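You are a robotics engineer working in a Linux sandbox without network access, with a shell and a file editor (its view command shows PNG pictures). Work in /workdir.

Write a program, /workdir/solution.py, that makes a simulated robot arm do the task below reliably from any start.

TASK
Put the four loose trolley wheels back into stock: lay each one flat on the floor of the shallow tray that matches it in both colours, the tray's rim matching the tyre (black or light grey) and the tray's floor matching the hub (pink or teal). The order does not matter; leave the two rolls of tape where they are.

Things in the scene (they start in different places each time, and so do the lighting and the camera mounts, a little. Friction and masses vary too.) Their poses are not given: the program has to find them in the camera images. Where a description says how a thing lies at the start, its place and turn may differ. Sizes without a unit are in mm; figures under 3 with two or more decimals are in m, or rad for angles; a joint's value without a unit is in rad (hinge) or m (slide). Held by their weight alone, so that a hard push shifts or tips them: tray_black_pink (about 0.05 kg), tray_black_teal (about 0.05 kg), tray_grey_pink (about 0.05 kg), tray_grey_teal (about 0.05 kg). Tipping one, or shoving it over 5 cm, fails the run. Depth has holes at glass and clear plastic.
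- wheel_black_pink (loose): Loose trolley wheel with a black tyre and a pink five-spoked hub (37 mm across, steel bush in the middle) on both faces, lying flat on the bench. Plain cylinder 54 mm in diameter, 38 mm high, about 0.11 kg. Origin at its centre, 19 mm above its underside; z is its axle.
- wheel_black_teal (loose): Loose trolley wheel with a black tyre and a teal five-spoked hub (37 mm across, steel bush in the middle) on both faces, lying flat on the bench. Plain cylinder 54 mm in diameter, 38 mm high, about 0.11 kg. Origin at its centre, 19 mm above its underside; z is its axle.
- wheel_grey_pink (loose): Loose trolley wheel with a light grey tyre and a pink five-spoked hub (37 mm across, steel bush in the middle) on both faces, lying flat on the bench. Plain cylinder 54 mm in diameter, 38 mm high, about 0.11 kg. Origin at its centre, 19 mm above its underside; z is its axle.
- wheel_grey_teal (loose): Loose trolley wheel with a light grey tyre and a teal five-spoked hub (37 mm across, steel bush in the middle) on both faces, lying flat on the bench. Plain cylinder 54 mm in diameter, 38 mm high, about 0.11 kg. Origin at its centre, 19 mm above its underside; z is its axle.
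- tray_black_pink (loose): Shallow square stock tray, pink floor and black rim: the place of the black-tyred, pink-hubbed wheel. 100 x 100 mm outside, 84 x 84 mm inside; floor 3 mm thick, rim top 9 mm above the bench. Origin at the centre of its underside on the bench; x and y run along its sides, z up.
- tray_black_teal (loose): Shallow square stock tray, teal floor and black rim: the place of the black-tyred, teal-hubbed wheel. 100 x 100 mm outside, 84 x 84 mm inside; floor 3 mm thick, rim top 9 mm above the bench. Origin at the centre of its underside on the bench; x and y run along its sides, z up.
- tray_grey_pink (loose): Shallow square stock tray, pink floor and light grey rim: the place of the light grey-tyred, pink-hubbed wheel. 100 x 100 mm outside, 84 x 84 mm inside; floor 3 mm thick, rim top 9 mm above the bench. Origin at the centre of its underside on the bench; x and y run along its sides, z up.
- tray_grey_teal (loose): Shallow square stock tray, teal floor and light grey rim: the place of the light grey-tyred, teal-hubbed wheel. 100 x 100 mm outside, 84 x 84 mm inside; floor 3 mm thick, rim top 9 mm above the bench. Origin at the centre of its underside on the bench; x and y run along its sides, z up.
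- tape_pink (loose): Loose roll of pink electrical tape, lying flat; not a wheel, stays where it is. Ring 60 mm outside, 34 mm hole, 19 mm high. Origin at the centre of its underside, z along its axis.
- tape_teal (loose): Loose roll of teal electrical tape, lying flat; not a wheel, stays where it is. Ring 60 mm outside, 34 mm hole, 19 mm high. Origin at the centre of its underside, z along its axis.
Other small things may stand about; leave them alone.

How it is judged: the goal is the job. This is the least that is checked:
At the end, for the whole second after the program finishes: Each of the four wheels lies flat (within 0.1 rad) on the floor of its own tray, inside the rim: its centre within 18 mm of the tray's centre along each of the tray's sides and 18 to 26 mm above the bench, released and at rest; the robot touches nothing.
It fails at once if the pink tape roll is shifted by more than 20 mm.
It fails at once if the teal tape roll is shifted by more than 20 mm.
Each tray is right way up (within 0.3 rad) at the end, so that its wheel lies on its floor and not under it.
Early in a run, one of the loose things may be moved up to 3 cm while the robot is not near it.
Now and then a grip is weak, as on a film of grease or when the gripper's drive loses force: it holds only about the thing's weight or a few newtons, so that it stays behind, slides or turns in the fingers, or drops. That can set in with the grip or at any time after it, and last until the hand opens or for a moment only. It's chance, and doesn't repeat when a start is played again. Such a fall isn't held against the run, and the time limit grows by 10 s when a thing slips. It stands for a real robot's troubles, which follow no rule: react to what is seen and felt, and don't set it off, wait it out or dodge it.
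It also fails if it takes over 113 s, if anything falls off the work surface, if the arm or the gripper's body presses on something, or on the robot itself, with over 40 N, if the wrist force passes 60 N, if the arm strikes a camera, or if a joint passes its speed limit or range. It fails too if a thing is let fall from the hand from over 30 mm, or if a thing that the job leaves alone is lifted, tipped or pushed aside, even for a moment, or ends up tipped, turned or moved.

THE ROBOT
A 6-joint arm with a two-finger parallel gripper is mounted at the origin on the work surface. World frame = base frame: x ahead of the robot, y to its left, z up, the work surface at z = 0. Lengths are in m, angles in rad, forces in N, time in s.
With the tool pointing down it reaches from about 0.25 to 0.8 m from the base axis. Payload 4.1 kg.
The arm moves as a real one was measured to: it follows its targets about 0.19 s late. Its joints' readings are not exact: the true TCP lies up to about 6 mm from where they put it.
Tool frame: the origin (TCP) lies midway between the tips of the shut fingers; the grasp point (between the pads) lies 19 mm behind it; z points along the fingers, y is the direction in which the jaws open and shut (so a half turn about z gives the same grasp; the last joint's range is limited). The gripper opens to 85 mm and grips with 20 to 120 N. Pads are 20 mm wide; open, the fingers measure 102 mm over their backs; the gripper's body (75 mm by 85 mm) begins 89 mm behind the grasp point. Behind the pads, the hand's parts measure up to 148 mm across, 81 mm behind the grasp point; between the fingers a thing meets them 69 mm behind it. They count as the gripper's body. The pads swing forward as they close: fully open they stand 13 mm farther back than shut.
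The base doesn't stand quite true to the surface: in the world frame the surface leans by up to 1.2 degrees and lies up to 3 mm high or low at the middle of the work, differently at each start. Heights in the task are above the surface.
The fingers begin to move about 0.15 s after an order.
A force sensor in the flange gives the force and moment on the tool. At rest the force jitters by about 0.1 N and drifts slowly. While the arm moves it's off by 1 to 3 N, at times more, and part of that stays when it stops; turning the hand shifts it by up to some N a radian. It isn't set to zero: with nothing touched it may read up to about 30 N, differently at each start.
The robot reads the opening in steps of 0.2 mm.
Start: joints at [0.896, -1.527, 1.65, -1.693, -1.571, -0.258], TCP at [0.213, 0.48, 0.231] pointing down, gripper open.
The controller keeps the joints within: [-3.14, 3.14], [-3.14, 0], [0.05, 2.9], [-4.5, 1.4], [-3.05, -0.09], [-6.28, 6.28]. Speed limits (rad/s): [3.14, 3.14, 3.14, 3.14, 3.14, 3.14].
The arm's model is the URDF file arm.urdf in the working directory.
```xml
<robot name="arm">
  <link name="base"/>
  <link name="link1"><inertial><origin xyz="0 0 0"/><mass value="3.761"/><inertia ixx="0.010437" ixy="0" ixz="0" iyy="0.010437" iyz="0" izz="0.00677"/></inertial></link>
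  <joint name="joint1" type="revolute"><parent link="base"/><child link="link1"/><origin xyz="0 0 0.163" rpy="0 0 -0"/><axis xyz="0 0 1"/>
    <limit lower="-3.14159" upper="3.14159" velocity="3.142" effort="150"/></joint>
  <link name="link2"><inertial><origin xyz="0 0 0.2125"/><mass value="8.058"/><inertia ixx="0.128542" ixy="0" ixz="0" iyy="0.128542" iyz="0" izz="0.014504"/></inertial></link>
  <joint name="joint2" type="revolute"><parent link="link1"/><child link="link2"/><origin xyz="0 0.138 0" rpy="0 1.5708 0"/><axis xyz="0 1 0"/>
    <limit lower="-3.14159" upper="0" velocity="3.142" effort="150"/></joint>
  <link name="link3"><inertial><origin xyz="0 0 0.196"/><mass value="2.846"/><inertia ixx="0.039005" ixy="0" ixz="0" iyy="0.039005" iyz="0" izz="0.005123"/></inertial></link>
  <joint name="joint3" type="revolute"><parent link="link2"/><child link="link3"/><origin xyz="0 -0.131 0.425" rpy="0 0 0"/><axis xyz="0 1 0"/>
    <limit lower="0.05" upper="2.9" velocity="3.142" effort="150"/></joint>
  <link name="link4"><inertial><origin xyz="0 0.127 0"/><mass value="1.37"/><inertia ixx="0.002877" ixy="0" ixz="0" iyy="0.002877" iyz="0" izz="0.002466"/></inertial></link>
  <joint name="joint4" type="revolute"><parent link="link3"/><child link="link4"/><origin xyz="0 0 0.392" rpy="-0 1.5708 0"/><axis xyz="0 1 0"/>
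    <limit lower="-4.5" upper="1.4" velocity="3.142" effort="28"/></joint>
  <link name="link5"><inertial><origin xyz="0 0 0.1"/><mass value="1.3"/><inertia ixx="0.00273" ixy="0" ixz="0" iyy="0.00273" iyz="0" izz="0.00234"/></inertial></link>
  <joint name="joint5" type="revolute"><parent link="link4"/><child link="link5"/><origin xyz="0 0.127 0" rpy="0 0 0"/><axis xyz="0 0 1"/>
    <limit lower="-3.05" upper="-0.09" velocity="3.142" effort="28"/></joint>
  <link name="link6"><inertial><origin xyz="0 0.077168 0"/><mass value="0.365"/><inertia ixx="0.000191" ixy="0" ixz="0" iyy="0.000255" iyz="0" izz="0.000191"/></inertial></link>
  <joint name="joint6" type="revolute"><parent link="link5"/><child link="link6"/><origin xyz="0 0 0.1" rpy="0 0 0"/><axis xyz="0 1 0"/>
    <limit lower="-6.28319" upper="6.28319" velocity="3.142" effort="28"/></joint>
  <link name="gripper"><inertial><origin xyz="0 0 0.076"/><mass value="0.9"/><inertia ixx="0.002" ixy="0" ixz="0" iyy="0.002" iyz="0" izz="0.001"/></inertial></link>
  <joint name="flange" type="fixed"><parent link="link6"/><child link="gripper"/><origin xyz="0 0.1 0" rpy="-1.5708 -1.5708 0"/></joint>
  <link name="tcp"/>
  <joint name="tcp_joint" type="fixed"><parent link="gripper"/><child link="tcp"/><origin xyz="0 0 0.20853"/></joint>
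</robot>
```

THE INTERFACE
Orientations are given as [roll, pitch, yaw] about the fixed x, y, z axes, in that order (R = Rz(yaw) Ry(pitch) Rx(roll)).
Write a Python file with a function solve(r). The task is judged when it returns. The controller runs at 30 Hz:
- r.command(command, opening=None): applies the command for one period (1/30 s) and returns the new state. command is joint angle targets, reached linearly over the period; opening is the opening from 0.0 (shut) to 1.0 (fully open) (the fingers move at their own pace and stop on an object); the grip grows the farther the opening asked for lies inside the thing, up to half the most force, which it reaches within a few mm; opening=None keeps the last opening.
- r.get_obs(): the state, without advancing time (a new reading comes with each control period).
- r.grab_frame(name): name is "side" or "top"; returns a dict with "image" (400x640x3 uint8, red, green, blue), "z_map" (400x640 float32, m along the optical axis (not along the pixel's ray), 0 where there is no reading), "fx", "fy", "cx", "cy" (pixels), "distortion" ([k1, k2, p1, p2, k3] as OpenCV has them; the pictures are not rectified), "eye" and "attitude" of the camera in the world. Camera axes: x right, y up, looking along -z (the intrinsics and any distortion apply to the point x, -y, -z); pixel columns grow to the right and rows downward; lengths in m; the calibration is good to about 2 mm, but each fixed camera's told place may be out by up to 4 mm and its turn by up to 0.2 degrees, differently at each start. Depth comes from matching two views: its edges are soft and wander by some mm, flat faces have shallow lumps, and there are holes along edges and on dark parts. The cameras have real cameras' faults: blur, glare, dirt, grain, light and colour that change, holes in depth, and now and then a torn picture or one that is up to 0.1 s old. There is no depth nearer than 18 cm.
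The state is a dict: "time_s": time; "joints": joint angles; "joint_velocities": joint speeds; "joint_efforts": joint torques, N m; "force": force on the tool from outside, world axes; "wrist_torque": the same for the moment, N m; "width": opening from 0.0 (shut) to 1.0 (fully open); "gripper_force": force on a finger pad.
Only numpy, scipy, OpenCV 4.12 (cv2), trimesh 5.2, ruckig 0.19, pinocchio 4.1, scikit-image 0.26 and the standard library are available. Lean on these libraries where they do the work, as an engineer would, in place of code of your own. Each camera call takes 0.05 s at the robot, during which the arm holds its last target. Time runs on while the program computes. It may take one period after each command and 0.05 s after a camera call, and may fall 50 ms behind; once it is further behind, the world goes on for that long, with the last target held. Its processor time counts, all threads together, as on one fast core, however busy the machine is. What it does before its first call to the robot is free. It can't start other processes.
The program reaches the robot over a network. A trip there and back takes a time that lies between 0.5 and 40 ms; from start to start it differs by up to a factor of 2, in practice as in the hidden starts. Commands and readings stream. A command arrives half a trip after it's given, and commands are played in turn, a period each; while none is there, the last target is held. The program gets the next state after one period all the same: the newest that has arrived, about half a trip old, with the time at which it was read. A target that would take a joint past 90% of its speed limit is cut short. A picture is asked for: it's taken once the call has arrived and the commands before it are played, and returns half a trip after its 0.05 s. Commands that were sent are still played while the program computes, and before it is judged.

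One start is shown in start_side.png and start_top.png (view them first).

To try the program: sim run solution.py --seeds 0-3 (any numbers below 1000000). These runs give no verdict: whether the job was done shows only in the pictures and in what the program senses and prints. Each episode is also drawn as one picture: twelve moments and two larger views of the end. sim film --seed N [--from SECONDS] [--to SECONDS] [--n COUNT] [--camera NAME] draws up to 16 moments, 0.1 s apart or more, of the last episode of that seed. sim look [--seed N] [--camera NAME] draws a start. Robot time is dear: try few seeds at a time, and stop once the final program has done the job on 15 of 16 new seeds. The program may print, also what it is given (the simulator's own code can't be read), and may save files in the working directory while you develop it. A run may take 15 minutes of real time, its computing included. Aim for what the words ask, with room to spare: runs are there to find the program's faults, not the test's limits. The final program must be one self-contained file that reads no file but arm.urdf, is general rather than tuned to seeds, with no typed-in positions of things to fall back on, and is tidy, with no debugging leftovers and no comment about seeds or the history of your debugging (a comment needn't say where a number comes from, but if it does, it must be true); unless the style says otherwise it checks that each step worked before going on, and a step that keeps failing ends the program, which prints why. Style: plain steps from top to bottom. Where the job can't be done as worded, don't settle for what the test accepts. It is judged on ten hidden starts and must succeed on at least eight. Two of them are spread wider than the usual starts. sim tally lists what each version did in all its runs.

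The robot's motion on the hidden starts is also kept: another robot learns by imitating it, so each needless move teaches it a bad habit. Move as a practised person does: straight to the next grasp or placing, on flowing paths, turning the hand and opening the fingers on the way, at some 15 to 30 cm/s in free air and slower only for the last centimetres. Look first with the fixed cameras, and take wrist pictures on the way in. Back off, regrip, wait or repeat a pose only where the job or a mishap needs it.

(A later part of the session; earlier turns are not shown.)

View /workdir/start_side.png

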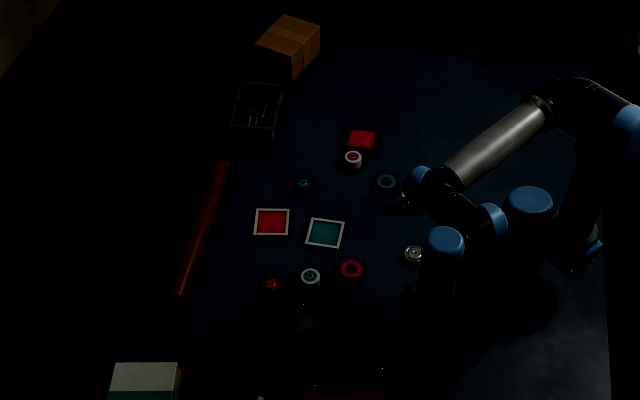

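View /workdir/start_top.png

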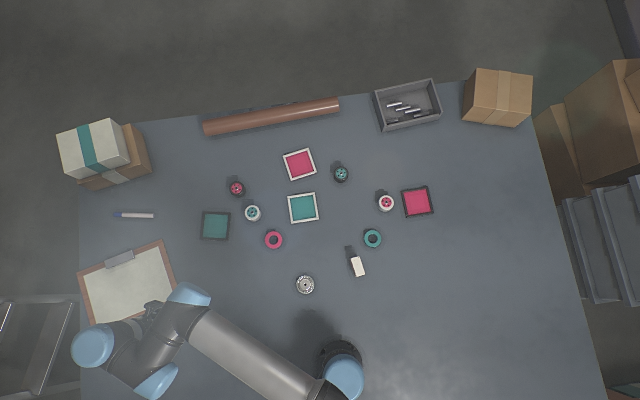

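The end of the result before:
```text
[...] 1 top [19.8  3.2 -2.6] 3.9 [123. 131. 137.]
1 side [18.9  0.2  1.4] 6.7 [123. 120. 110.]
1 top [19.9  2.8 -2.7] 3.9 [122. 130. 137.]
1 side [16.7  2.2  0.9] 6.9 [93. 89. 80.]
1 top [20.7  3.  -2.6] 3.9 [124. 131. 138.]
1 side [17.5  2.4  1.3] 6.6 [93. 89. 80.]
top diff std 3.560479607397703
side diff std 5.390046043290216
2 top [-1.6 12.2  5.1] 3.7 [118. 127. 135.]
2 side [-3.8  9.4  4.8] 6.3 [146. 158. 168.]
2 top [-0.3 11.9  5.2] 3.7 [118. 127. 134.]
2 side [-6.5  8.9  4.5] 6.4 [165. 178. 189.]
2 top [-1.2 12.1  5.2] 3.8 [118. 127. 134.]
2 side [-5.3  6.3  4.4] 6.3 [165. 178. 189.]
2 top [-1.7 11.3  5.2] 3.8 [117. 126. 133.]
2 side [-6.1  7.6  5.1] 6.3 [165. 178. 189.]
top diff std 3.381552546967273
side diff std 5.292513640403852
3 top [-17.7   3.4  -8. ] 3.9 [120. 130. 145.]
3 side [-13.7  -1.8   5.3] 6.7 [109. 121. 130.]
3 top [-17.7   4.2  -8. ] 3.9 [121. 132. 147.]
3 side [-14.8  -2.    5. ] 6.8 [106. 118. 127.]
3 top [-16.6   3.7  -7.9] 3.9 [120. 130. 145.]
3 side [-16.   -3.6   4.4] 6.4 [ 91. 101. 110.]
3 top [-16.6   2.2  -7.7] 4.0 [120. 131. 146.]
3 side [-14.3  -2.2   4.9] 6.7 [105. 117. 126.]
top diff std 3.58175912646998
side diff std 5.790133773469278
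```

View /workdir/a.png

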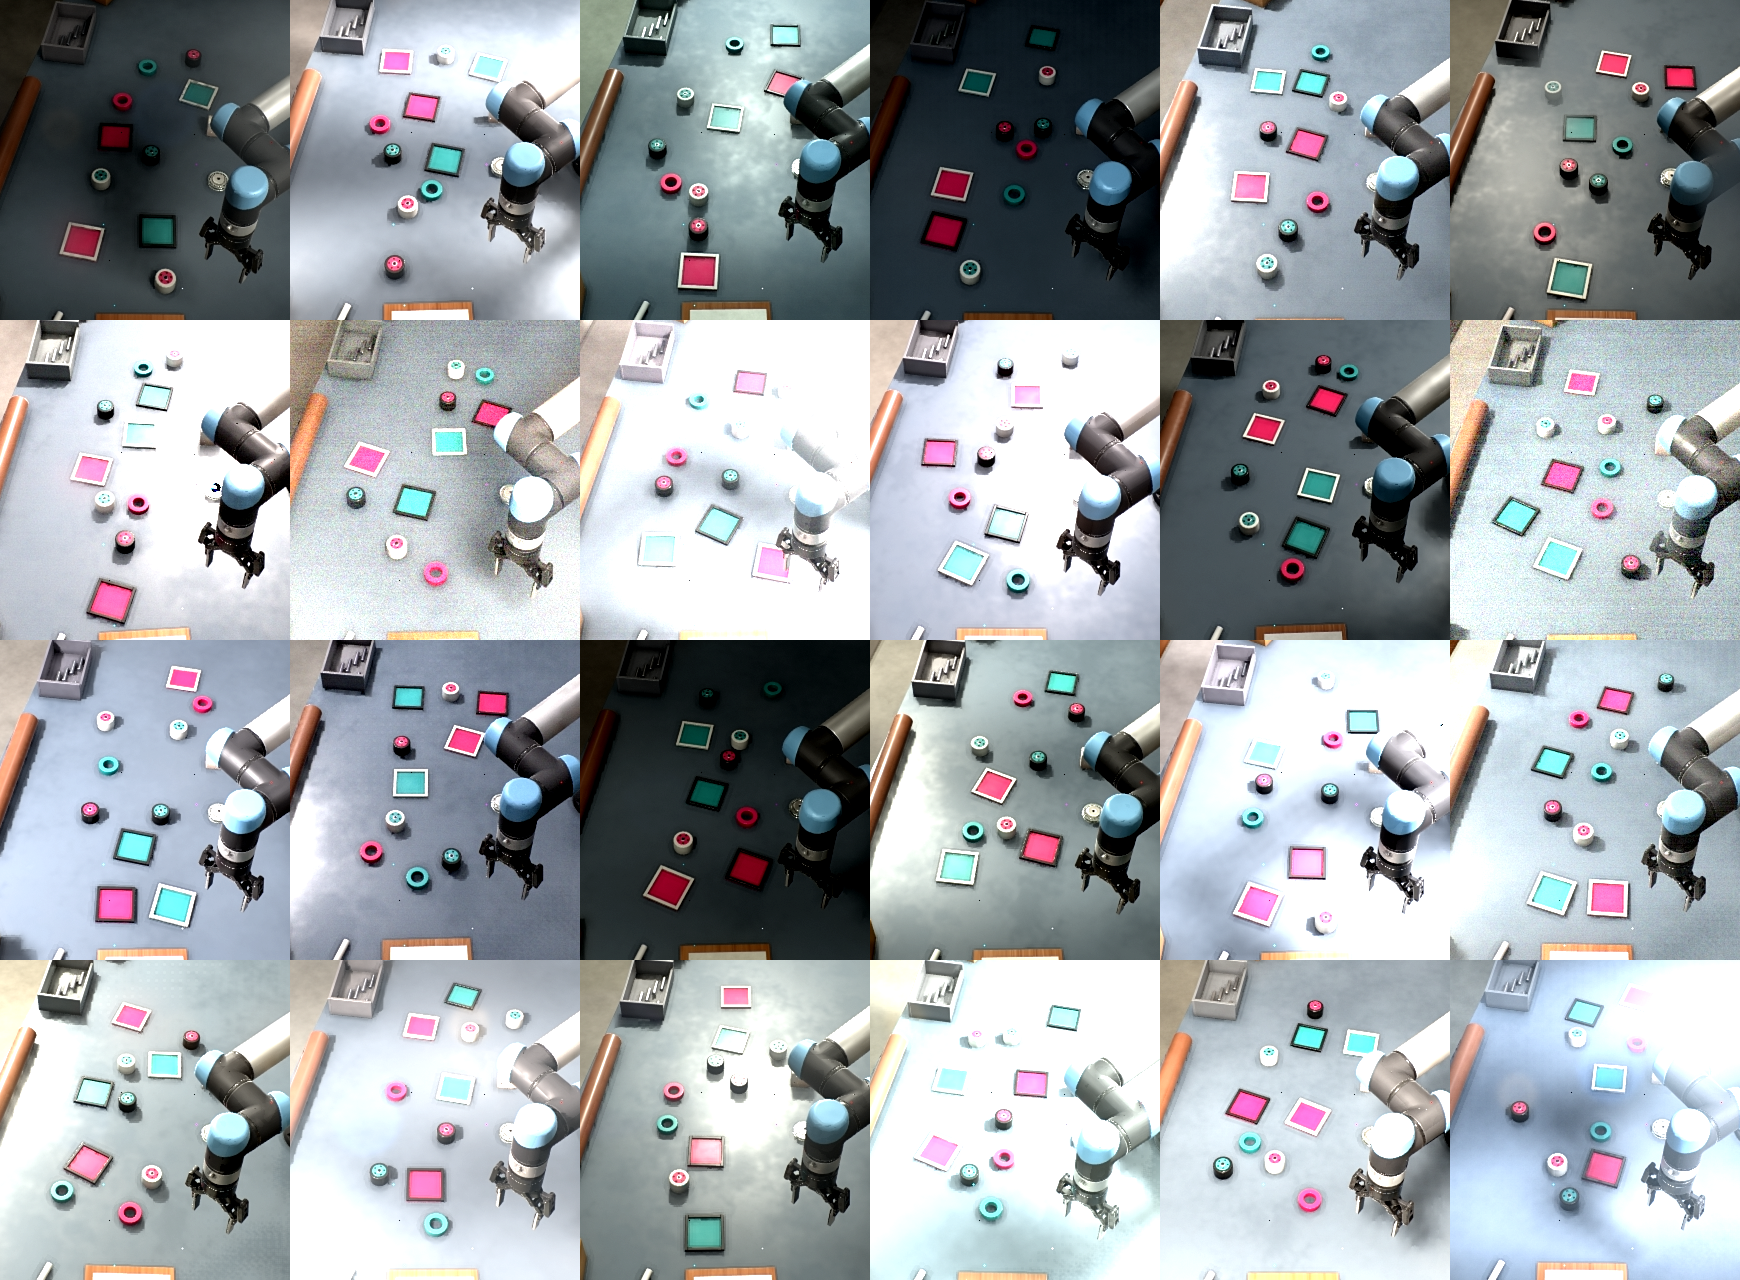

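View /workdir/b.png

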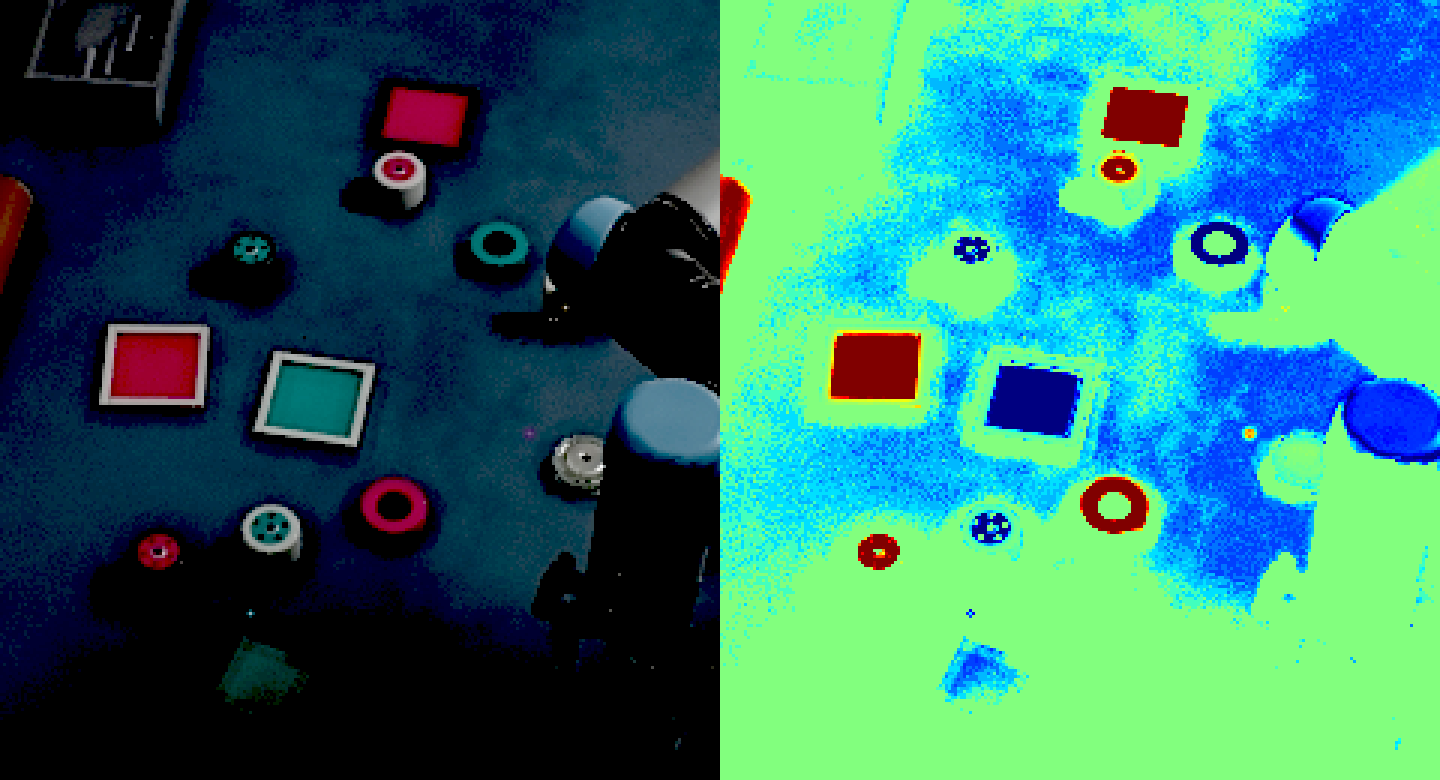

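```bash
cd /workdir; cat > p1.py <<'E'
"""Put four trolley wheels into the trays that match them in tyre and hub colour."""
import itertools
from dataclasses import dataclass

import cv2
import numpy as np
import pinocchio as pin
import ruckig
from scipy.spatial.transform import Rotation
from skimage.feature import peak_local_max

cv2.setNumThreads(1)

# The things (m).
WHEEL_RADIUS, WHEEL_HEIGHT = 0.027, 0.038
TRAY_FLOOR = 0.003
COLOURS = {"pink": 1.0, "teal": -1.0}       # sign of red minus green
HEIGHT = {"wheel": WHEEL_HEIGHT, "tray": 0.009, "tape": 0.019}
RADIUS = {"wheel": WHEEL_RADIUS, "tray": 0.055, "tape": 0.030}
COLOUR_LEVEL = {"wheel": WHEEL_HEIGHT, "tray": 0.006, "tape": 0.017}

# The plan view of the bench: rows run along x, columns along y.
CELL = 0.002
PLAN_CORNER = np.array([0.0, -0.70])
PLAN_SHAPE = (440, 700)
REACH = (0.24, 0.81)
MIDDLE = np.array([0.5, 0.0])               # middle of the reach, straight ahead
GOOD_MATCH = 0.65
MOVED = 0.006                               # a smaller change is taken for noise


class Failure(Exception):
    """A step that keeps failing."""


# ---------------------------------------------------------------- seeing

def make_patterns():
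    """For each kind of thing: a round window, and where in it the colour shows at each turn."""
    x, y = np.mgrid[-30:31, -30:31] * CELL
    r = np.hypot(x, y)

    def within(distance, edge):
        return np.clip(0.5 + (edge - distance) / 0.005, 0, 1)

    shapes = {
        "wheel": (r < 0.027, [within(r, 0.0185) - within(r, 0.006)]),
        "tape": (r < 0.037, [within(r, 0.030) - within(r, 0.017)]),
        "tray": ((r > 0.030) & (r < 0.058), [within(square_distance(x, y, a), 0.042) for a in TURNS]),
    }
    patterns = {}
    for kind, (window, views) in shapes.items():
        used = np.ix_(window.any(1), window.any(0))
        weight = window / window.sum()
        kernels = [(weight * (v - v[window].mean()) / v[window].std())[used] for v in views]
        patterns[kind] = weight[used], kernels
    return patterns


def square_distance(x, y, turn):
    """Distance from a square's centre along whichever of its sides gives the most."""
    c, s = np.cos(turn), np.sin(turn)
    return np.maximum(abs(c * x + s * y), abs(c * y - s * x))


TURNS = np.radians(np.arange(0, 90, 10))
PATTERNS = make_patterns()
PLAN_XY = PLAN_CORNER + CELL * np.stack(np.indices(PLAN_SHAPE), -1)
PLAN_RANGE = np.linalg.norm(PLAN_XY, axis=-1)
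IN_REACH = (PLAN_RANGE > REACH[0]) & (PLAN_RANGE < REACH[1])


@dataclass(eq=False)
class Thing:
    kind: str
    colour: str
    xy: np.ndarray
    turn: float = 0.0
    tone: str = ""
    seen: bool = True       # False from when the hand moves it until a camera finds it again

    def __str__(self):
        return " ".join(filter(None, (self.tone, self.colour, self.kind)))


class Camera:
    """A fixed camera whose pictures are laid out flat on planes parallel to the bench."""

    def __init__(self, r, name):
        self.r, self.name = r, name
        frame = r.grab_frame(name)
        self.eye = np.array(frame["eye"], float)
        self.axes = Rotation.from_euler("xyz", frame["attitude"]).as_matrix() * [1, -1, -1]
        self.matrix = np.array([[frame["fx"], 0, frame["cx"]], [0, frame["fy"], frame["cy"]], [0, 0, 1]])
        self.distortion = np.array(frame["distortion"], float)
        self.image, self.depth = frame["image"], frame["z_map"]
        rows, columns = self.depth.shape
        x, y = cv2.initInverseRectificationMap(
            self.matrix, self.distortion, None, np.eye(3), (columns, rows), cv2.CV_32FC1)
        self.rays = np.dstack([x, y, np.ones_like(x)]) @ self.axes.T

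    def take(self, count=1):
        """A new picture; the median of three is free of tears and has less grain."""
        frames = [self.r.grab_frame(self.name) for _ in range(count)]
        self.image, self.depth = (middle_one([f[key] for f in frames]) for key in ("image", "z_map"))

    def points(self):
        """The depth picture as world points."""
        return self.eye + self.rays * np.where(self.depth > 0, self.depth, np.nan)[..., None]

    def fit_bench(self):
        """The bench as the depth shows it: slope in x, slope in y, height at the middle."""
        p = self.points()[::3, ::3].reshape(-1, 3)
        p = p[(abs(p[:, :2] - MIDDLE) < (0.28, 0.45)).all(1) & (abs(p[:, 2]) < 0.035)]
        terms = np.c_[p[:, :2] - MIDDLE, np.ones(len(p))]
        keep = np.ones(len(p), bool)
        for _ in range(4):
            plane = np.linalg.lstsq(terms[keep], p[keep, 2], rcond=None)[0]
            error = p[:, 2] - terms @ plane
            keep = abs(error) < 2.5 * error[keep].std()
        return plane

    def lay_out(self, bench):
        """Prepare the plan views at the level where each kind of thing shows its colour."""
        self.maps = {}
        for kind, level in COLOUR_LEVEL.items():
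            corner = np.r_[PLAN_CORNER, height_of(bench, PLAN_CORNER) + level] - self.eye
            to_ray = self.axes.T @ np.c_[[0, CELL, CELL * bench[1]], [CELL, 0, CELL * bench[0]], corner]
            self.maps[kind] = cv2.initUndistortRectifyMap(
                self.matrix, self.distortion, np.linalg.inv(to_ray), np.eye(3), PLAN_SHAPE[::-1], cv2.CV_32FC2)[0]

    def plan(self, kind, picture, area=np.s_[:, :]):
        return cv2.remap(picture, self.maps[kind][area], None, cv2.INTER_LINEAR).astype(np.float32)

    def match(self, kind, colour, area=np.s_[:, :]):
        """Correlation with the kind's colour pattern at each cell, and the best turn there."""
        rgb = self.plan(kind, self.image, area)
        tint = np.maximum(COLOURS[colour] * (rgb[..., 0] - rgb[..., 1]), 0)
        weight, kernels = PATTERNS[kind]
        variance = cv2.filter2D(tint ** 2, -1, weight) - cv2.filter2D(tint, -1, weight) ** 2
        fits = np.array([cv2.filter2D(tint, -1, k) for k in kernels])
        return fits.max(0) / np.sqrt(np.maximum(variance, 0) + GRAIN ** 2), TURNS[fits.argmax(0)]

    def brightness(self, thing):
        """Brightness of a tyre or a rim against the bench around it."""
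        area = area_around(thing.xy, 0.08)
        grey = self.plan(thing.kind, self.image, area).mean(-1)
        x, y = np.moveaxis(PLAN_XY[area] - thing.xy, -1, 0)
        if thing.kind == "wheel":
            outward = np.hypot(x, y) - 0.023
        else:
            outward = square_distance(x, y, thing.turn) - 0.046
        return np.median(grey[abs(outward) < 0.002]) / np.median(grey[abs(outward - 0.02) < 0.01])


GRAIN = 3.0


def middle_one(pictures):
    if len(pictures) == 1:
        return pictures[0]
    a, b, c = pictures
    return np.maximum(np.minimum(a, b), np.minimum(np.maximum(a, b), c))


def height_of(plane, xy):
    return (xy - MIDDLE) @ plane[:2] + plane[2]


def area_around(xy, half):
    low, high = (np.clip(np.round((xy + d - PLAN_CORNER) / CELL), 0, PLAN_SHAPE).astype(int) for d in (-half, half))
    return np.s_[low[0]:high[0], low[1]:high[1]]


def peak_centre(score, places, cell):
    """The place of a correlation peak, finer than a cell."""
    near = np.s_[max(cell[0] - 3, 0):cell[0] + 4, max(cell[1] - 3, 0):cell[1] + 4]
    weight = np.maximum(score[near] - 0.8 * score[tuple(cell)], 0)
    return np.tensordot(weight, places[near], 2) / weight.sum()
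E
cat > t1.py <<'E'
from p1 import *
import pickle,time
class Fake:
    def __init__(s,fr): s.f={n:itertools.cycle([f for m,f in fr if m==n]) for n in("top","side")}
    def grab_frame(s,n): return next(s.f[n])
for i in range(4):
    r=Fake(pickle.load(open(f"data/g{i}.pkl","rb")))
    t=time.time()
    top=Camera(r,"top"); top.take(3); pl=top.fit_bench(); b=pl*[1,1,.25]; top.lay_out(b)
    side=Camera(r,"side"); side.lay_out(b); print("seed",i,time.time()-t)
    for kind in HEIGHT:
        for col in COLOURS:
            t=time.time()
            s,tn=top.match(kind,col); t=time.time()-t
            s2,_=side.match(kind,col)
            out=[]
            for c in peak_local_max(s*IN_REACH,min_distance=12,num_peaks=3+(kind!='tape'),exclude_border=False):
                xy=peak_centre(s,PLAN_XY,c); th=Thing(kind,col,xy,tn[tuple(c)])
                o="%.2f"%s[tuple(c)]
                if s[tuple(c)]>.7:
                    a=area_around(xy,.02); c2=np.unravel_index(s2[a].argmax(),s2[a].shape)
                    o+=" %s b%.2f side %.2f %s"%((xy*1000).round(),top.brightness(th),s2[a].max(),((peak_centre(s2[a],PLAN_XY[a],c2)-xy)*1000).round(1))
                out.append(o)
            print(kind,col,"%.3f"%t," | ".join(out))
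E
python3 t1.py
```

```text
seed 0 0.1203455924987793
wheel pink 0.041 0.96 [ 413. -353.] b2.00 side 0.83 [5.8 8.8] | 0.95 [634. -69.] b0.60 side 0.78 [4.  8.5] | 0.47 | 0.47
wheel teal 0.039 0.95 [608. 238.] b1.81 side 0.81 [3.8 6.9] | 0.95 [ 511. -328.] b0.62 side 0.89 [5.  9.3] | 0.50 | 0.48
tray pink 0.176 0.97 [600. 395.] b0.74 side 0.91 [3.6 5.9] | 0.94 [362. 235.] b1.75 side 0.87 [4.9 6.4] | 0.50 | 0.37
tray teal 0.149 0.95 [ 623. -306.] b0.60 side 0.94 [4.8 8.8] | 0.95 [586.  83.] b1.87 side 0.86 [4.6 6.9] | 0.54 | 0.45
tape pink 0.044 0.97 [493. 211.] b1.00 side 0.72 [ 2.  16.6] | 0.32 | 0.31
tape teal 0.038 0.95 [ 477. -169.] b0.98 side 0.72 [ 4.3 16.1] | 0.41 | 0.33
seed 1 0.1325063705444336
wheel pink 0.039 0.97 [446. 350.] b0.71 side 0.95 [-0.6 -1. ] | 0.96 [ 435. -238.] b1.88 side 0.93 [-1.1 -2.2] | 0.48 | 0.48
wheel teal 0.038 0.95 [508. 413.] b0.68 side 0.96 [-0.4 -1.1] | 0.94 [ 529. -150.] b1.85 side 0.91 [-0.8 -2.1] | 0.48 | 0.47
tray pink 0.153 0.96 [ 516. -428.] b1.75 side 0.91 [-0.9 -3.2] | 0.95 [461. 116.] b0.66 side 0.93 [-1.  -0.4] | 0.50 | 0.38
tray teal 0.147 0.95 [648. -21.] b1.78 side 0.88 [-0.5 -2. ] | 0.93 [627. 254.] b0.63 side 0.92 [-0.9 -0.2] | 0.51 | 0.45
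tape pink 0.042 0.97 [455. 229.] b1.01 side 0.89 [0.2 1.1] | 0.33 | 0.33
tape teal 0.040 0.95 [ 598. -321.] b0.98 side 0.79 [ 0.3 -0.8] | 0.46 | 0.33
seed 2 0.10175323486328125
wheel pink 0.042 0.96 [ 646. -232.] b1.83 side 0.86 [-9.5  4.5] | 0.96 [ 531. -272.] b0.68 side 0.91 [-8.6  4.7] | 0.53 | 0.53
wheel teal 0.040 0.94 [507. 493.] b0.70 side 0.92 [-9.7  0. ] | 0.89 [639. 163.] b1.39 side 0.87 [-9.9  1.7] | 0.51 | 0.51
tray pink 0.153 0.95 [445. 120.] b0.71 side 0.96 [-8.4  1.7] | 0.94 [ 394. -359.] b1.77 side 0.90 [-8.5  2.8] | 0.52 | 0.38
tray teal 0.153 0.93 [ 407. -165.] b0.65 side 0.90 [-8.   3.3] | 0.91 [562. 295.] b1.53 side 0.90 [-9.5  1. ] | 0.57 | 0.49
tape pink 0.041 0.98 [408. 360.] b0.99 side 0.75 [-11.   9.] | 0.33 | 0.33
tape teal 0.041 0.95 [684.  -5.] b0.99 side 0.78 [-11.    6.7] | 0.47 | 0.37
seed 3 0.11098122596740723
wheel pink 0.040 0.96 [ 596. -252.] b1.89 side 0.91 [  0.4 -10.4] | 0.96 [701.  50.] b0.69 side 0.93 [ 0.1 -9.3] | 0.49 | 0.47
wheel teal 0.039 0.96 [ 556. -350.] b0.67 side 0.92 [ -0.1 -11.3] | 0.93 [ 415. -279.] b1.76 side 0.91 [  0.2 -10.9] | 0.52 | 0.49
tray pink 0.164 0.96 [483. 145.] b0.69 side 0.96 [ 0.5 -8.6] | 0.93 [ 511. -470.] b1.81 side 0.91 [ -0.3 -13.2] | 0.51 | 0.38
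tray teal 0.144 0.95 [442. 294.] b1.79 side 0.92 [ 0.7 -9.4] | 0.94 [445. -20.] b0.65 side 0.92 [ 0.2 -8.7] | 0.45 | 0.44
tape pink 0.041 0.96 [658. 230.] b0.98 side 0.86 [ 0.3 -6.9] | 0.33 | 0.32
tape teal 0.039 0.92 [593. 311.] b0.97 side 0.90 [ 0.1 -7.5] | 0.33 | 0.31
```

```bash
cd /workdir; cat > solution.py <<'E'
"""Put four trolley wheels into the trays that match them in tyre and hub colour."""
import itertools
from dataclasses import dataclass

import cv2
import numpy as np
import pinocchio as pin
import ruckig
from scipy.spatial.transform import Rotation
from skimage.feature import peak_local_max

cv2.setNumThreads(1)

# The things. Lengths are in m, heights above the bench.
COLOURS = {"pink": 1.0, "teal": -1.0}       # sign of red minus green
HEIGHT = {"wheel": 0.038, "tray": 0.009, "tape": 0.019}
RADIUS = {"wheel": 0.027, "tray": 0.055, "tape": 0.030}
COLOUR_LEVEL = {"wheel": 0.038, "tray": 0.006, "tape": 0.017}
TRAY_FLOOR = 0.003
TRAY_PLAY = 0.015                           # how far off centre a wheel fits inside the rim

# The plan view of the bench: rows run along x, columns along y.
CELL = 0.002
PLAN_CORNER = np.array([0.0, -0.70])
PLAN_SHAPE = (440, 700)
PLAN_XY = PLAN_CORNER + CELL * np.stack(np.indices(PLAN_SHAPE), -1)
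IN_REACH = abs(np.linalg.norm(PLAN_XY, axis=-1) - 0.525) < 0.29
MIDDLE = np.array([0.5, 0.0])               # about the middle of the arm's reach
TURNS = np.radians(np.arange(0, 90, 10))
GRAIN = 3.0                                 # grey levels; keeps plain areas from matching
GOOD_MATCH = 0.68
MOVED = 0.005                               # a smaller change of place is taken for noise
SIDE_SHARE = 0.35                           # weight of the farther, slanting camera

# The motion.
PERIOD = 1 / 30
LAG = 0.19
JAW_SPAN = 0.085
GRIP_OPENING = 0.56
GRASP_HEIGHT = 0.010                        # of the TCP above the wheel's underside
CLEARANCE = 0.030
TRIES = 4


class Failure(Exception):
    """A step that keeps failing."""


@dataclass(eq=False)
class Thing:
    kind: str
    colour: str
    xy: np.ndarray
    turn: float = 0.0
    tone: str = ""
    seen: bool = True       # False from when the hand moves it until a camera finds it again

    def __str__(self):
        return " ".join(filter(None, (self.tone, self.colour, self.kind)))


# ------------------------------------------------------------------ seeing

def square_distance(x, y, turn):
    """Distance from a square's centre along whichever of its sides gives the most."""
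    c, s = np.cos(turn), np.sin(turn)
    return np.maximum(abs(c * x + s * y), abs(c * y - s * x))


def make_patterns():
    """For each kind of thing: a round window, and where in it the colour shows at each turn."""
    x, y = np.mgrid[-30:31, -30:31] * CELL
    r = np.hypot(x, y)

    def within(distance, edge):
        return np.clip(0.5 + (edge - distance) / 0.005, 0, 1)

    shapes = {
        "wheel": (r < 0.027, [within(r, 0.0185) - within(r, 0.006)]),
        "tape": (r < 0.037, [within(r, 0.030) - within(r, 0.017)]),
        "tray": ((r > 0.030) & (r < 0.058), [within(square_distance(x, y, a), 0.042) for a in TURNS]),
    }
    patterns = {}
    for kind, (window, views) in shapes.items():
        used = np.ix_(window.any(1), window.any(0))
        weight = window / window.sum()
        kernels = [(weight * (v - v[window].mean()) / v[window].std())[used] for v in views]
        patterns[kind] = np.float32(weight[used]), np.float32(kernels)
    return patterns


PATTERNS = make_patterns()


def height_of(plane, xy):
    return (xy - MIDDLE) @ plane[:2] + plane[2]


def area_around(xy, half):
    """The slice of the plan view that covers a square about xy."""
    ends = np.round((xy + [[-half], [half]] - PLAN_CORNER) / CELL)
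    low, high = np.clip(ends, 0, PLAN_SHAPE).astype(int)
    return np.s_[low[0]:high[0], low[1]:high[1]]


def peak_centre(score, places, cell):
    """The place of a correlation peak, finer than a cell."""
    near = np.s_[max(cell[0] - 3, 0):cell[0] + 4, max(cell[1] - 3, 0):cell[1] + 4]
    weight = np.maximum(score[near] - 0.8 * score[cell], 0)
    return np.tensordot(weight, places[near], 2) / weight.sum()


def median_of_three(a, b, c):
    return np.maximum(np.minimum(a, b), np.minimum(np.maximum(a, b), c))


class Camera:
    """A fixed camera whose pictures are laid out flat on planes parallel to the bench."""

    def __init__(self, r, name):
        self.r, self.name = r, name
        frame = r.grab_frame(name)
        self.image, self.depth = frame["image"], frame["z_map"]
        self.eye = np.array(frame["eye"], float)
        self.axes = Rotation.from_euler("xyz", frame["attitude"]).as_matrix() * [1, -1, -1]
        self.matrix = np.array([[frame["fx"], 0, frame["cx"]], [0, frame["fy"], frame["cy"]], [0, 0, 1]])
        self.distortion = np.array(frame["distortion"], float)
        self.shift = np.zeros(2)    # added to the places it measures
        self.maps = {}

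    def take(self):
        frame = self.r.grab_frame(self.name)
        self.image, self.depth = frame["image"], frame["z_map"]

    def take_steady(self):
        """Merge the last picture with two more, against grain and torn pictures."""
        a, b = self.r.grab_frame(self.name), self.r.grab_frame(self.name)
        self.image = median_of_three(self.image, a["image"], b["image"])
        self.depth = median_of_three(self.depth, a["z_map"], b["z_map"])

    def points(self):
        """The depth picture, cleared of specks, as world points."""
        depth = cv2.medianBlur(self.depth, 3)
        rows, columns = np.nonzero(depth)
        pixels = np.float32(np.c_[columns, rows])[:, None]
        rays = cv2.undistortPoints(pixels, self.matrix, self.distortion)[:, 0]
        return self.eye + (np.c_[rays, np.ones(len(rays))] * depth[rows, columns, None]) @ self.axes.T

    def lay_out(self, bench):
        """Prepare the plan views at the level where each kind of thing shows its colour."""
        for kind, level in COLOUR_LEVEL.items():
            corner = np.r_[PLAN_CORNER, height_of(bench, PLAN_CORNER) + level] - self.eye
            to_ray = self.axes.T @ np.c_[[0, CELL, CELL * bench[1]], [CELL, 0, CELL * bench[0]], corner]
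            self.maps[kind], _ = cv2.initUndistortRectifyMap(
                self.matrix, self.distortion, np.linalg.inv(to_ray), np.eye(3), PLAN_SHAPE[::-1], cv2.CV_32FC2)

    def plan(self, kind, area):
        return np.float32(cv2.remap(self.image, self.maps[kind][area], None, cv2.INTER_LINEAR))

    def match(self, kind, colour, area):
        """Correlation with the kind's colour pattern at each cell, and the best turn there."""
        rgb = self.plan(kind, area)
        tint = np.maximum(COLOURS[colour] * (rgb[..., 0] - rgb[..., 1]), 0)
        weight, kernels = PATTERNS[kind]
        variance = cv2.filter2D(tint ** 2, -1, weight) - cv2.filter2D(tint, -1, weight) ** 2
        fits = np.array([cv2.filter2D(tint, -1, kernel) for kernel in kernels])
        return fits.max(0) / np.sqrt(np.maximum(variance, 0) + GRAIN ** 2), TURNS[fits.argmax(0)]

    def find_all(self, kind, colour, count):
        """The best matches within the arm's reach."""
        score, turn = self.match(kind, colour, np.s_[:, :])
        cells = peak_local_max(score * IN_REACH, min_distance=15, threshold_abs=GOOD_MATCH, num_peaks=count)
        return [Thing(kind, colour, peak_centre(score, PLAN_XY, cell), turn[cell]) for cell in map(tuple, cells)]

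    def find_again(self, thing, others, reach=0.042):
        """The thing's place and turn if it shows within reach of where it was, else None."""
        area = area_around(thing.xy, reach + RADIUS[thing.kind] + 0.01)
        places = PLAN_XY[area] + self.shift
        score, turn = self.match(thing.kind, thing.colour, area)
        allowed = np.linalg.norm(places - thing.xy, axis=-1) < reach
        for other in others:
            if other is not thing and other.seen and (other.kind, other.colour) == (thing.kind, thing.colour):
                allowed &= np.linalg.norm(places - other.xy, axis=-1) > 0.035
        cell = np.unravel_index((score * allowed).argmax(), score.shape)
        if not allowed[cell] or score[cell] < GOOD_MATCH:
            return None
        return peak_centre(score, places, cell), turn[cell]

    def brightness(self, thing):
        """Brightness of a tyre or a rim against the bench around it."""
        area = area_around(thing.xy, 0.08)
        grey = self.plan(thing.kind, area).mean(-1)
        x, y = np.moveaxis(PLAN_XY[area] - thing.xy, -1, 0)
        if thing.kind == "wheel":
            outward = np.hypot(x, y) - 0.023
        else:
            outward = square_distance(x, y, thing.turn) - 0.046
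        return np.median(grey[abs(outward) < 0.002]) / np.median(grey[abs(outward - 0.02) < 0.01])


def fit_bench(points):
    """The bench as the depth shows it: slope in x, slope in y, height at the middle."""
    points = points[(abs(points - np.r_[MIDDLE, 0]) < (0.28, 0.45, 0.035)).all(1)]
    terms = np.c_[points[:, :2] - MIDDLE, np.ones(len(points))]
    keep = np.ones(len(points), bool)
    for _ in range(4):
        plane = np.linalg.lstsq(terms[keep], points[keep, 2], rcond=None)[0]
        error = points[:, 2] - terms @ plane
        keep = abs(error) < 2.5 * error[keep].std()
    return plane


class Scene:
    """What lies where, kept up to date from the two cameras."""

    def __init__(self, r, arm):
        self.side, self.top = Camera(r, "side"), Camera(r, "top")
        self.top.take_steady()
        points = self.top.points()
        depth_plane = fit_bench(points)
        # Depth gives the lean well, but its bias is larger than the bench's own offset.
        self.bench = np.r_[depth_plane[:2], np.clip(depth_plane[2] / 4, -0.003, 0.003)]
        self.top.lay_out(self.bench)
        self.side.lay_out(self.bench)
        self.things = self.identify()
        self.wheels = [t for t in self.things if t.kind == "wheel"]
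        self.trays = [t for t in self.things if t.kind == "tray"]
        self.clutter = self.find_clutter(points, depth_plane, arm)
        self.shown_by_side = self.align_cameras()

    def identify(self):
        """Find the tapes, wheels and trays; of two in the same colour the darker is the black one."""
        things = []
        for kind, colour in itertools.product(HEIGHT, COLOURS):
            count = 1 if kind == "tape" else 2
            found = self.top.find_all(kind, colour, count)
            if kind != "tape":
                for _ in range(TRIES):
                    if len(found) < count:
                        self.top.take_steady()
                        found = self.top.find_all(kind, colour, count)
                if len(found) < count:
                    raise Failure(f"found {len(found)} of the two {colour} {kind}s")
                for thing, tone in zip(sorted(found, key=self.top.brightness), ("black", "grey")):
                    thing.tone = tone
            things += found
        return things

    def find_clutter(self, points, plane, arm):
        """Whatever else stands on the bench, as rows of x, y, radius, height."""
        height = points[:, 2] - height_of(plane, points[:, :2])
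        keep = (height > 0.014) & (height < 0.25) & (abs(np.linalg.norm(points[:, :2], axis=1) - 0.53) < 0.36)
        points, height = points[keep], height[keep]
        keep = np.ones(len(points), bool)
        for thing in self.things:
            keep &= np.linalg.norm(points[:, :2] - thing.xy, axis=1) > RADIUS[thing.kind] + 0.012
        keep &= ~arm.hides(arm.joints, self.top.eye, points, 0.04)
        order = np.argsort(-height[keep])
        points, height = points[keep][order], height[keep][order]
        _, tallest = np.unique(np.round(points[:, :2] / 0.01), axis=0, return_index=True)
        return np.c_[points[tallest, :2], np.full(len(tallest), 0.006), height[tallest]]

    def align_cameras(self):
        """Make both cameras report a blend of their calibrations; list what the side one shows."""
        gaps = {}
        for thing in self.wheels + self.trays:
            found = self.side.find_again(thing, self.things, 0.025)
            if found:
                gaps[thing] = found[0] - thing.xy
        if len(gaps) < 3:
            return []
        gap = np.median(list(gaps.values()), axis=0)
        self.top.shift, self.side.shift = SIDE_SHARE * gap, (SIDE_SHARE - 1) * gap
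        for thing in self.things:
            thing.xy = thing.xy + self.top.shift
        self.clutter[:, :2] += self.top.shift
        return [thing for thing in gaps if np.linalg.norm(gaps[thing] - gap) < MOVED]

    def cameras_for(self, thing):
        return [self.top, self.side] if thing in self.shown_by_side else [self.top]

    def point(self, thing):
        """The middle of the thing's top."""
        return np.r_[thing.xy, height_of(self.bench, thing.xy) + HEIGHT[thing.kind]]

    def look(self, camera, things, reach=0.042):
        """Update the things from a new picture and return those found. A move counts when seen twice."""
        camera.take()
        first = {t: camera.find_again(t, self.things, reach) for t in things if camera in self.cameras_for(t)}
        found = [t for t in first if first[t]]
        moved = [t for t in found if np.linalg.norm(first[t][0] - t.xy) > (MOVED if t.seen else TRAY_PLAY)]
        if moved:
            camera.take()
        for thing in moved:
            second = camera.find_again(thing, self.things, reach)
            if not second or np.linalg.norm(second[0] - first[thing][0]) > MOVED:
                found.remove(thing)
        for thing in found:
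            if thing in moved or not thing.seen:
                (thing.xy, thing.turn), thing.seen = first[thing], True
        return found

    def obstacles(self, but):
        """Rows of x, y, radius, height for all but the given things."""
        rows = [[*t.xy, RADIUS[t.kind], HEIGHT[t.kind]] for t in self.things if t not in but]
        return np.vstack([rows, self.clutter])

    def tray_for(self, wheel):
        return next(t for t in self.trays if (t.tone, t.colour) == (wheel.tone, wheel.colour))

    def off_centre(self, wheel, tray):
        return square_distance(*(wheel.xy - tray.xy), tray.turn)


# ------------------------------------------------------------------ moving

def stroke(distance, speed, acceleration):
    """The share of a smooth rest-to-rest move that is done after each period."""
    move, trajectory = ruckig.InputParameter(1), ruckig.Trajectory(1)
    distance = max(abs(distance), 1e-4)
    move.target_position = [distance]
    move.max_velocity, move.max_acceleration, move.max_jerk = [speed], [acceleration], [8 * acceleration]
    ruckig.Ruckig(1).calculate(move, trajectory)
    times = np.linspace(0, trajectory.duration, int(np.ceil(trajectory.duration / PERIOD)) + 1)[1:]
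    return np.array([trajectory.at_time(t)[0][0] for t in times]) / distance


class Arm:
    """The arm with its hand pointing down. A pose is x, y, z of the TCP and the jaws' heading.

    Strokes are laid over one another on `path`, the poses still to be sent, so that they blend.
    """

    def __init__(self, r):
        self.r = r
        self.model = pin.buildModelFromUrdf("arm.urdf")
        self.data = self.model.createData()
        self.tcp = self.model.getFrameId("tcp")
        self.state = r.get_obs()
        self.joints = np.array(self.state["joints"])
        self.pose = self.pose_at(self.joints)
        self.path = np.empty((0, 4))
        self.opening = 1.0

    def pose_at(self, joints):
        pin.framesForwardKinematics(self.model, self.data, joints)
        hand = self.data.oMf[self.tcp]
        return np.r_[hand.translation, np.arctan2(hand.rotation[1, 1], hand.rotation[0, 1])]

    def joints_for(self, pose, joints):
        """Inverse kinematics by Newton's method from nearby joint angles."""
        c, s = np.cos(pose[3]), np.sin(pose[3])
        goal = pin.SE3(np.array([[-s, c, 0], [c, s, 0], [0, 0, -1]]), pose[:3].copy())
        for _ in range(30):
            pin.framesForwardKinematics(self.model, self.data, joints)
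            error = pin.log6(self.data.oMf[self.tcp].actInv(goal)).vector
            if np.linalg.norm(error) < 1e-5:
                return joints
            step = np.linalg.solve(pin.computeFrameJacobian(self.model, self.data, joints, self.tcp), error)
            joints = joints + step / max(1, abs(step).max() / 0.4)
        raise Failure(f"the arm cannot reach {pose[:3].round(3)}")

    def hides(self, joints, eye, points, margin):
        """Whether the arm, taken as a string of balls, comes between the eye and each point."""
        pin.framesForwardKinematics(self.model, self.data, joints)
        knots = np.array([link.translation for link in self.data.oMi][2:] + [self.data.oMf[self.tcp].translation])
        balls = np.linspace(knots[:-1], knots[1:], 7).reshape(-1, 3) - eye
        sights = (points - eye) / np.linalg.norm(points - eye, axis=1, keepdims=True)
        misses = (balls ** 2).sum(1) - (sights @ balls.T) ** 2
        return misses.min(1) < (0.06 + margin) ** 2

    @property
    def goal(self):
        return self.path[-1] if len(self.path) else self.pose

    def add(self, change, shares, start=0):
        """Lay a stroke over the path, beginning `start` periods from now."""
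        start = max(start, 0)
        missing = max(start + len(shares) - len(self.path), 0)
        self.path = np.vstack([self.path, np.tile(self.goal, (missing, 1))])
        done = np.r_[np.zeros(start), shares, np.ones(len(self.path) - start - len(shares))]
        self.path += np.outer(done, change)

    def step(self):
        """Send the next pose of the path, or hold the last one."""
        if len(self.path):
            self.pose, self.path = self.path[0], self.path[1:]
            self.joints = self.joints_for(self.pose, self.joints)
        self.state = self.r.command(self.joints, self.opening)

    def play(self, leave=0, until=lambda: False):
        """Follow the path to `leave` periods before its end; False if `until` cut it short."""
        while len(self.path) > leave:
            self.step()
            if until():
                return False
        return True

    def wait(self, seconds, until=lambda: False):
        for _ in range(round(seconds / PERIOD)):
            self.step()
            if until():
                return True
        return False

    @property
    def width(self):
        return self.state["width"] * JAW_SPAN
E
cat > exp.py <<'E'
from solution import *
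import pickle,os
class Rec:
    def __init__(s,r): s.r=r; s.log=[]; s.fr=[]
    def get_obs(s): return s.r.get_obs()
    def command(s,q,o=None):
        st=s.r.command(q,o); s.log.append((np.array(q),o,st)); return st
    def grab_frame(s,n):
        f=s.r.grab_frame(n); s.fr.append((n,f,len(s.log),s.r.get_obs()["time_s"])); return f
def solve(r):
    r=Rec(r)
    try:
        arm=Arm(r); sc=Scene(r,arm); print("t",r.get_obs()["time_s"],sc.bench,len(sc.clutter),sc.top.shift)
        for t in sc.things: print(t,t.xy.round(3))
        def go(p,v=.28,a=.9,look=False):
            d=np.array(p)-arm.goal; arm.add(d,stroke(np.linalg.norm(d[:3]),v,a))
            if look: arm.play(20); sc.top.take()
            arm.play()
        w=max(sc.wheels,key=lambda w:min(np.linalg.norm(w.xy-t.xy) for t in sc.things if t is not w)); tr=sc.tray_for(w)
        y=arm.pose[3]; h=height_of(sc.bench,w.xy)
        go([*w.xy,.1,y],look=True); sc.look(sc.side,[w]); go([*w.xy,.1,y]); go([*w.xy,h+.01,y],.12); arm.wait(.3)
        arm.opening=.62; arm.wait(1)
        for o in (.60,.58,.56): arm.opening=o; arm.wait(.5)
        go([*w.xy,.09,y]); go([*tr.xy,.09,y],look=True); h=height_of(sc.bench,tr.xy)+.013
        go([*tr.xy,h+.008,y],.12); arm.wait(.3); f0=arm.state["force"][2]
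        arm.add([0,0,-.02,0],np.linspace(0,1,40)); arm.play(until=lambda:arm.state["force"][2]-f0>3); arm.path=arm.path[:0]; arm.wait(.4)
        print("touch",arm.pose[2]-h,arm.state["force"][2]-f0)
        arm.opening=1; arm.wait(.8); go([*tr.xy,.12,y]); arm.wait(.2); w.xy=tr.xy.copy(); w.seen=False; print(sc.look(sc.side,[w]),w.xy-tr.xy,y)
    finally: pickle.dump((r.log,r.fr),open("data/exp.pkl","wb"))
E
sim run exp.py --seeds 1
```

```text
seed 1: stopped at 0.00 s: the program stopped with an error, or used up its computing time (0.0 s)
  peaks (forces smoothed over 0.04 s; joint_speed as a share of its limit): {'wrist_N': 0.0, 'joint_speed': 0.0}
  printed:
    Traceback (most recent call last):
      File "/workdir/exp.py", line 1, in <module>
        from solution import *
    ModuleNotFoundError: No module named 'solution'
1 run
```

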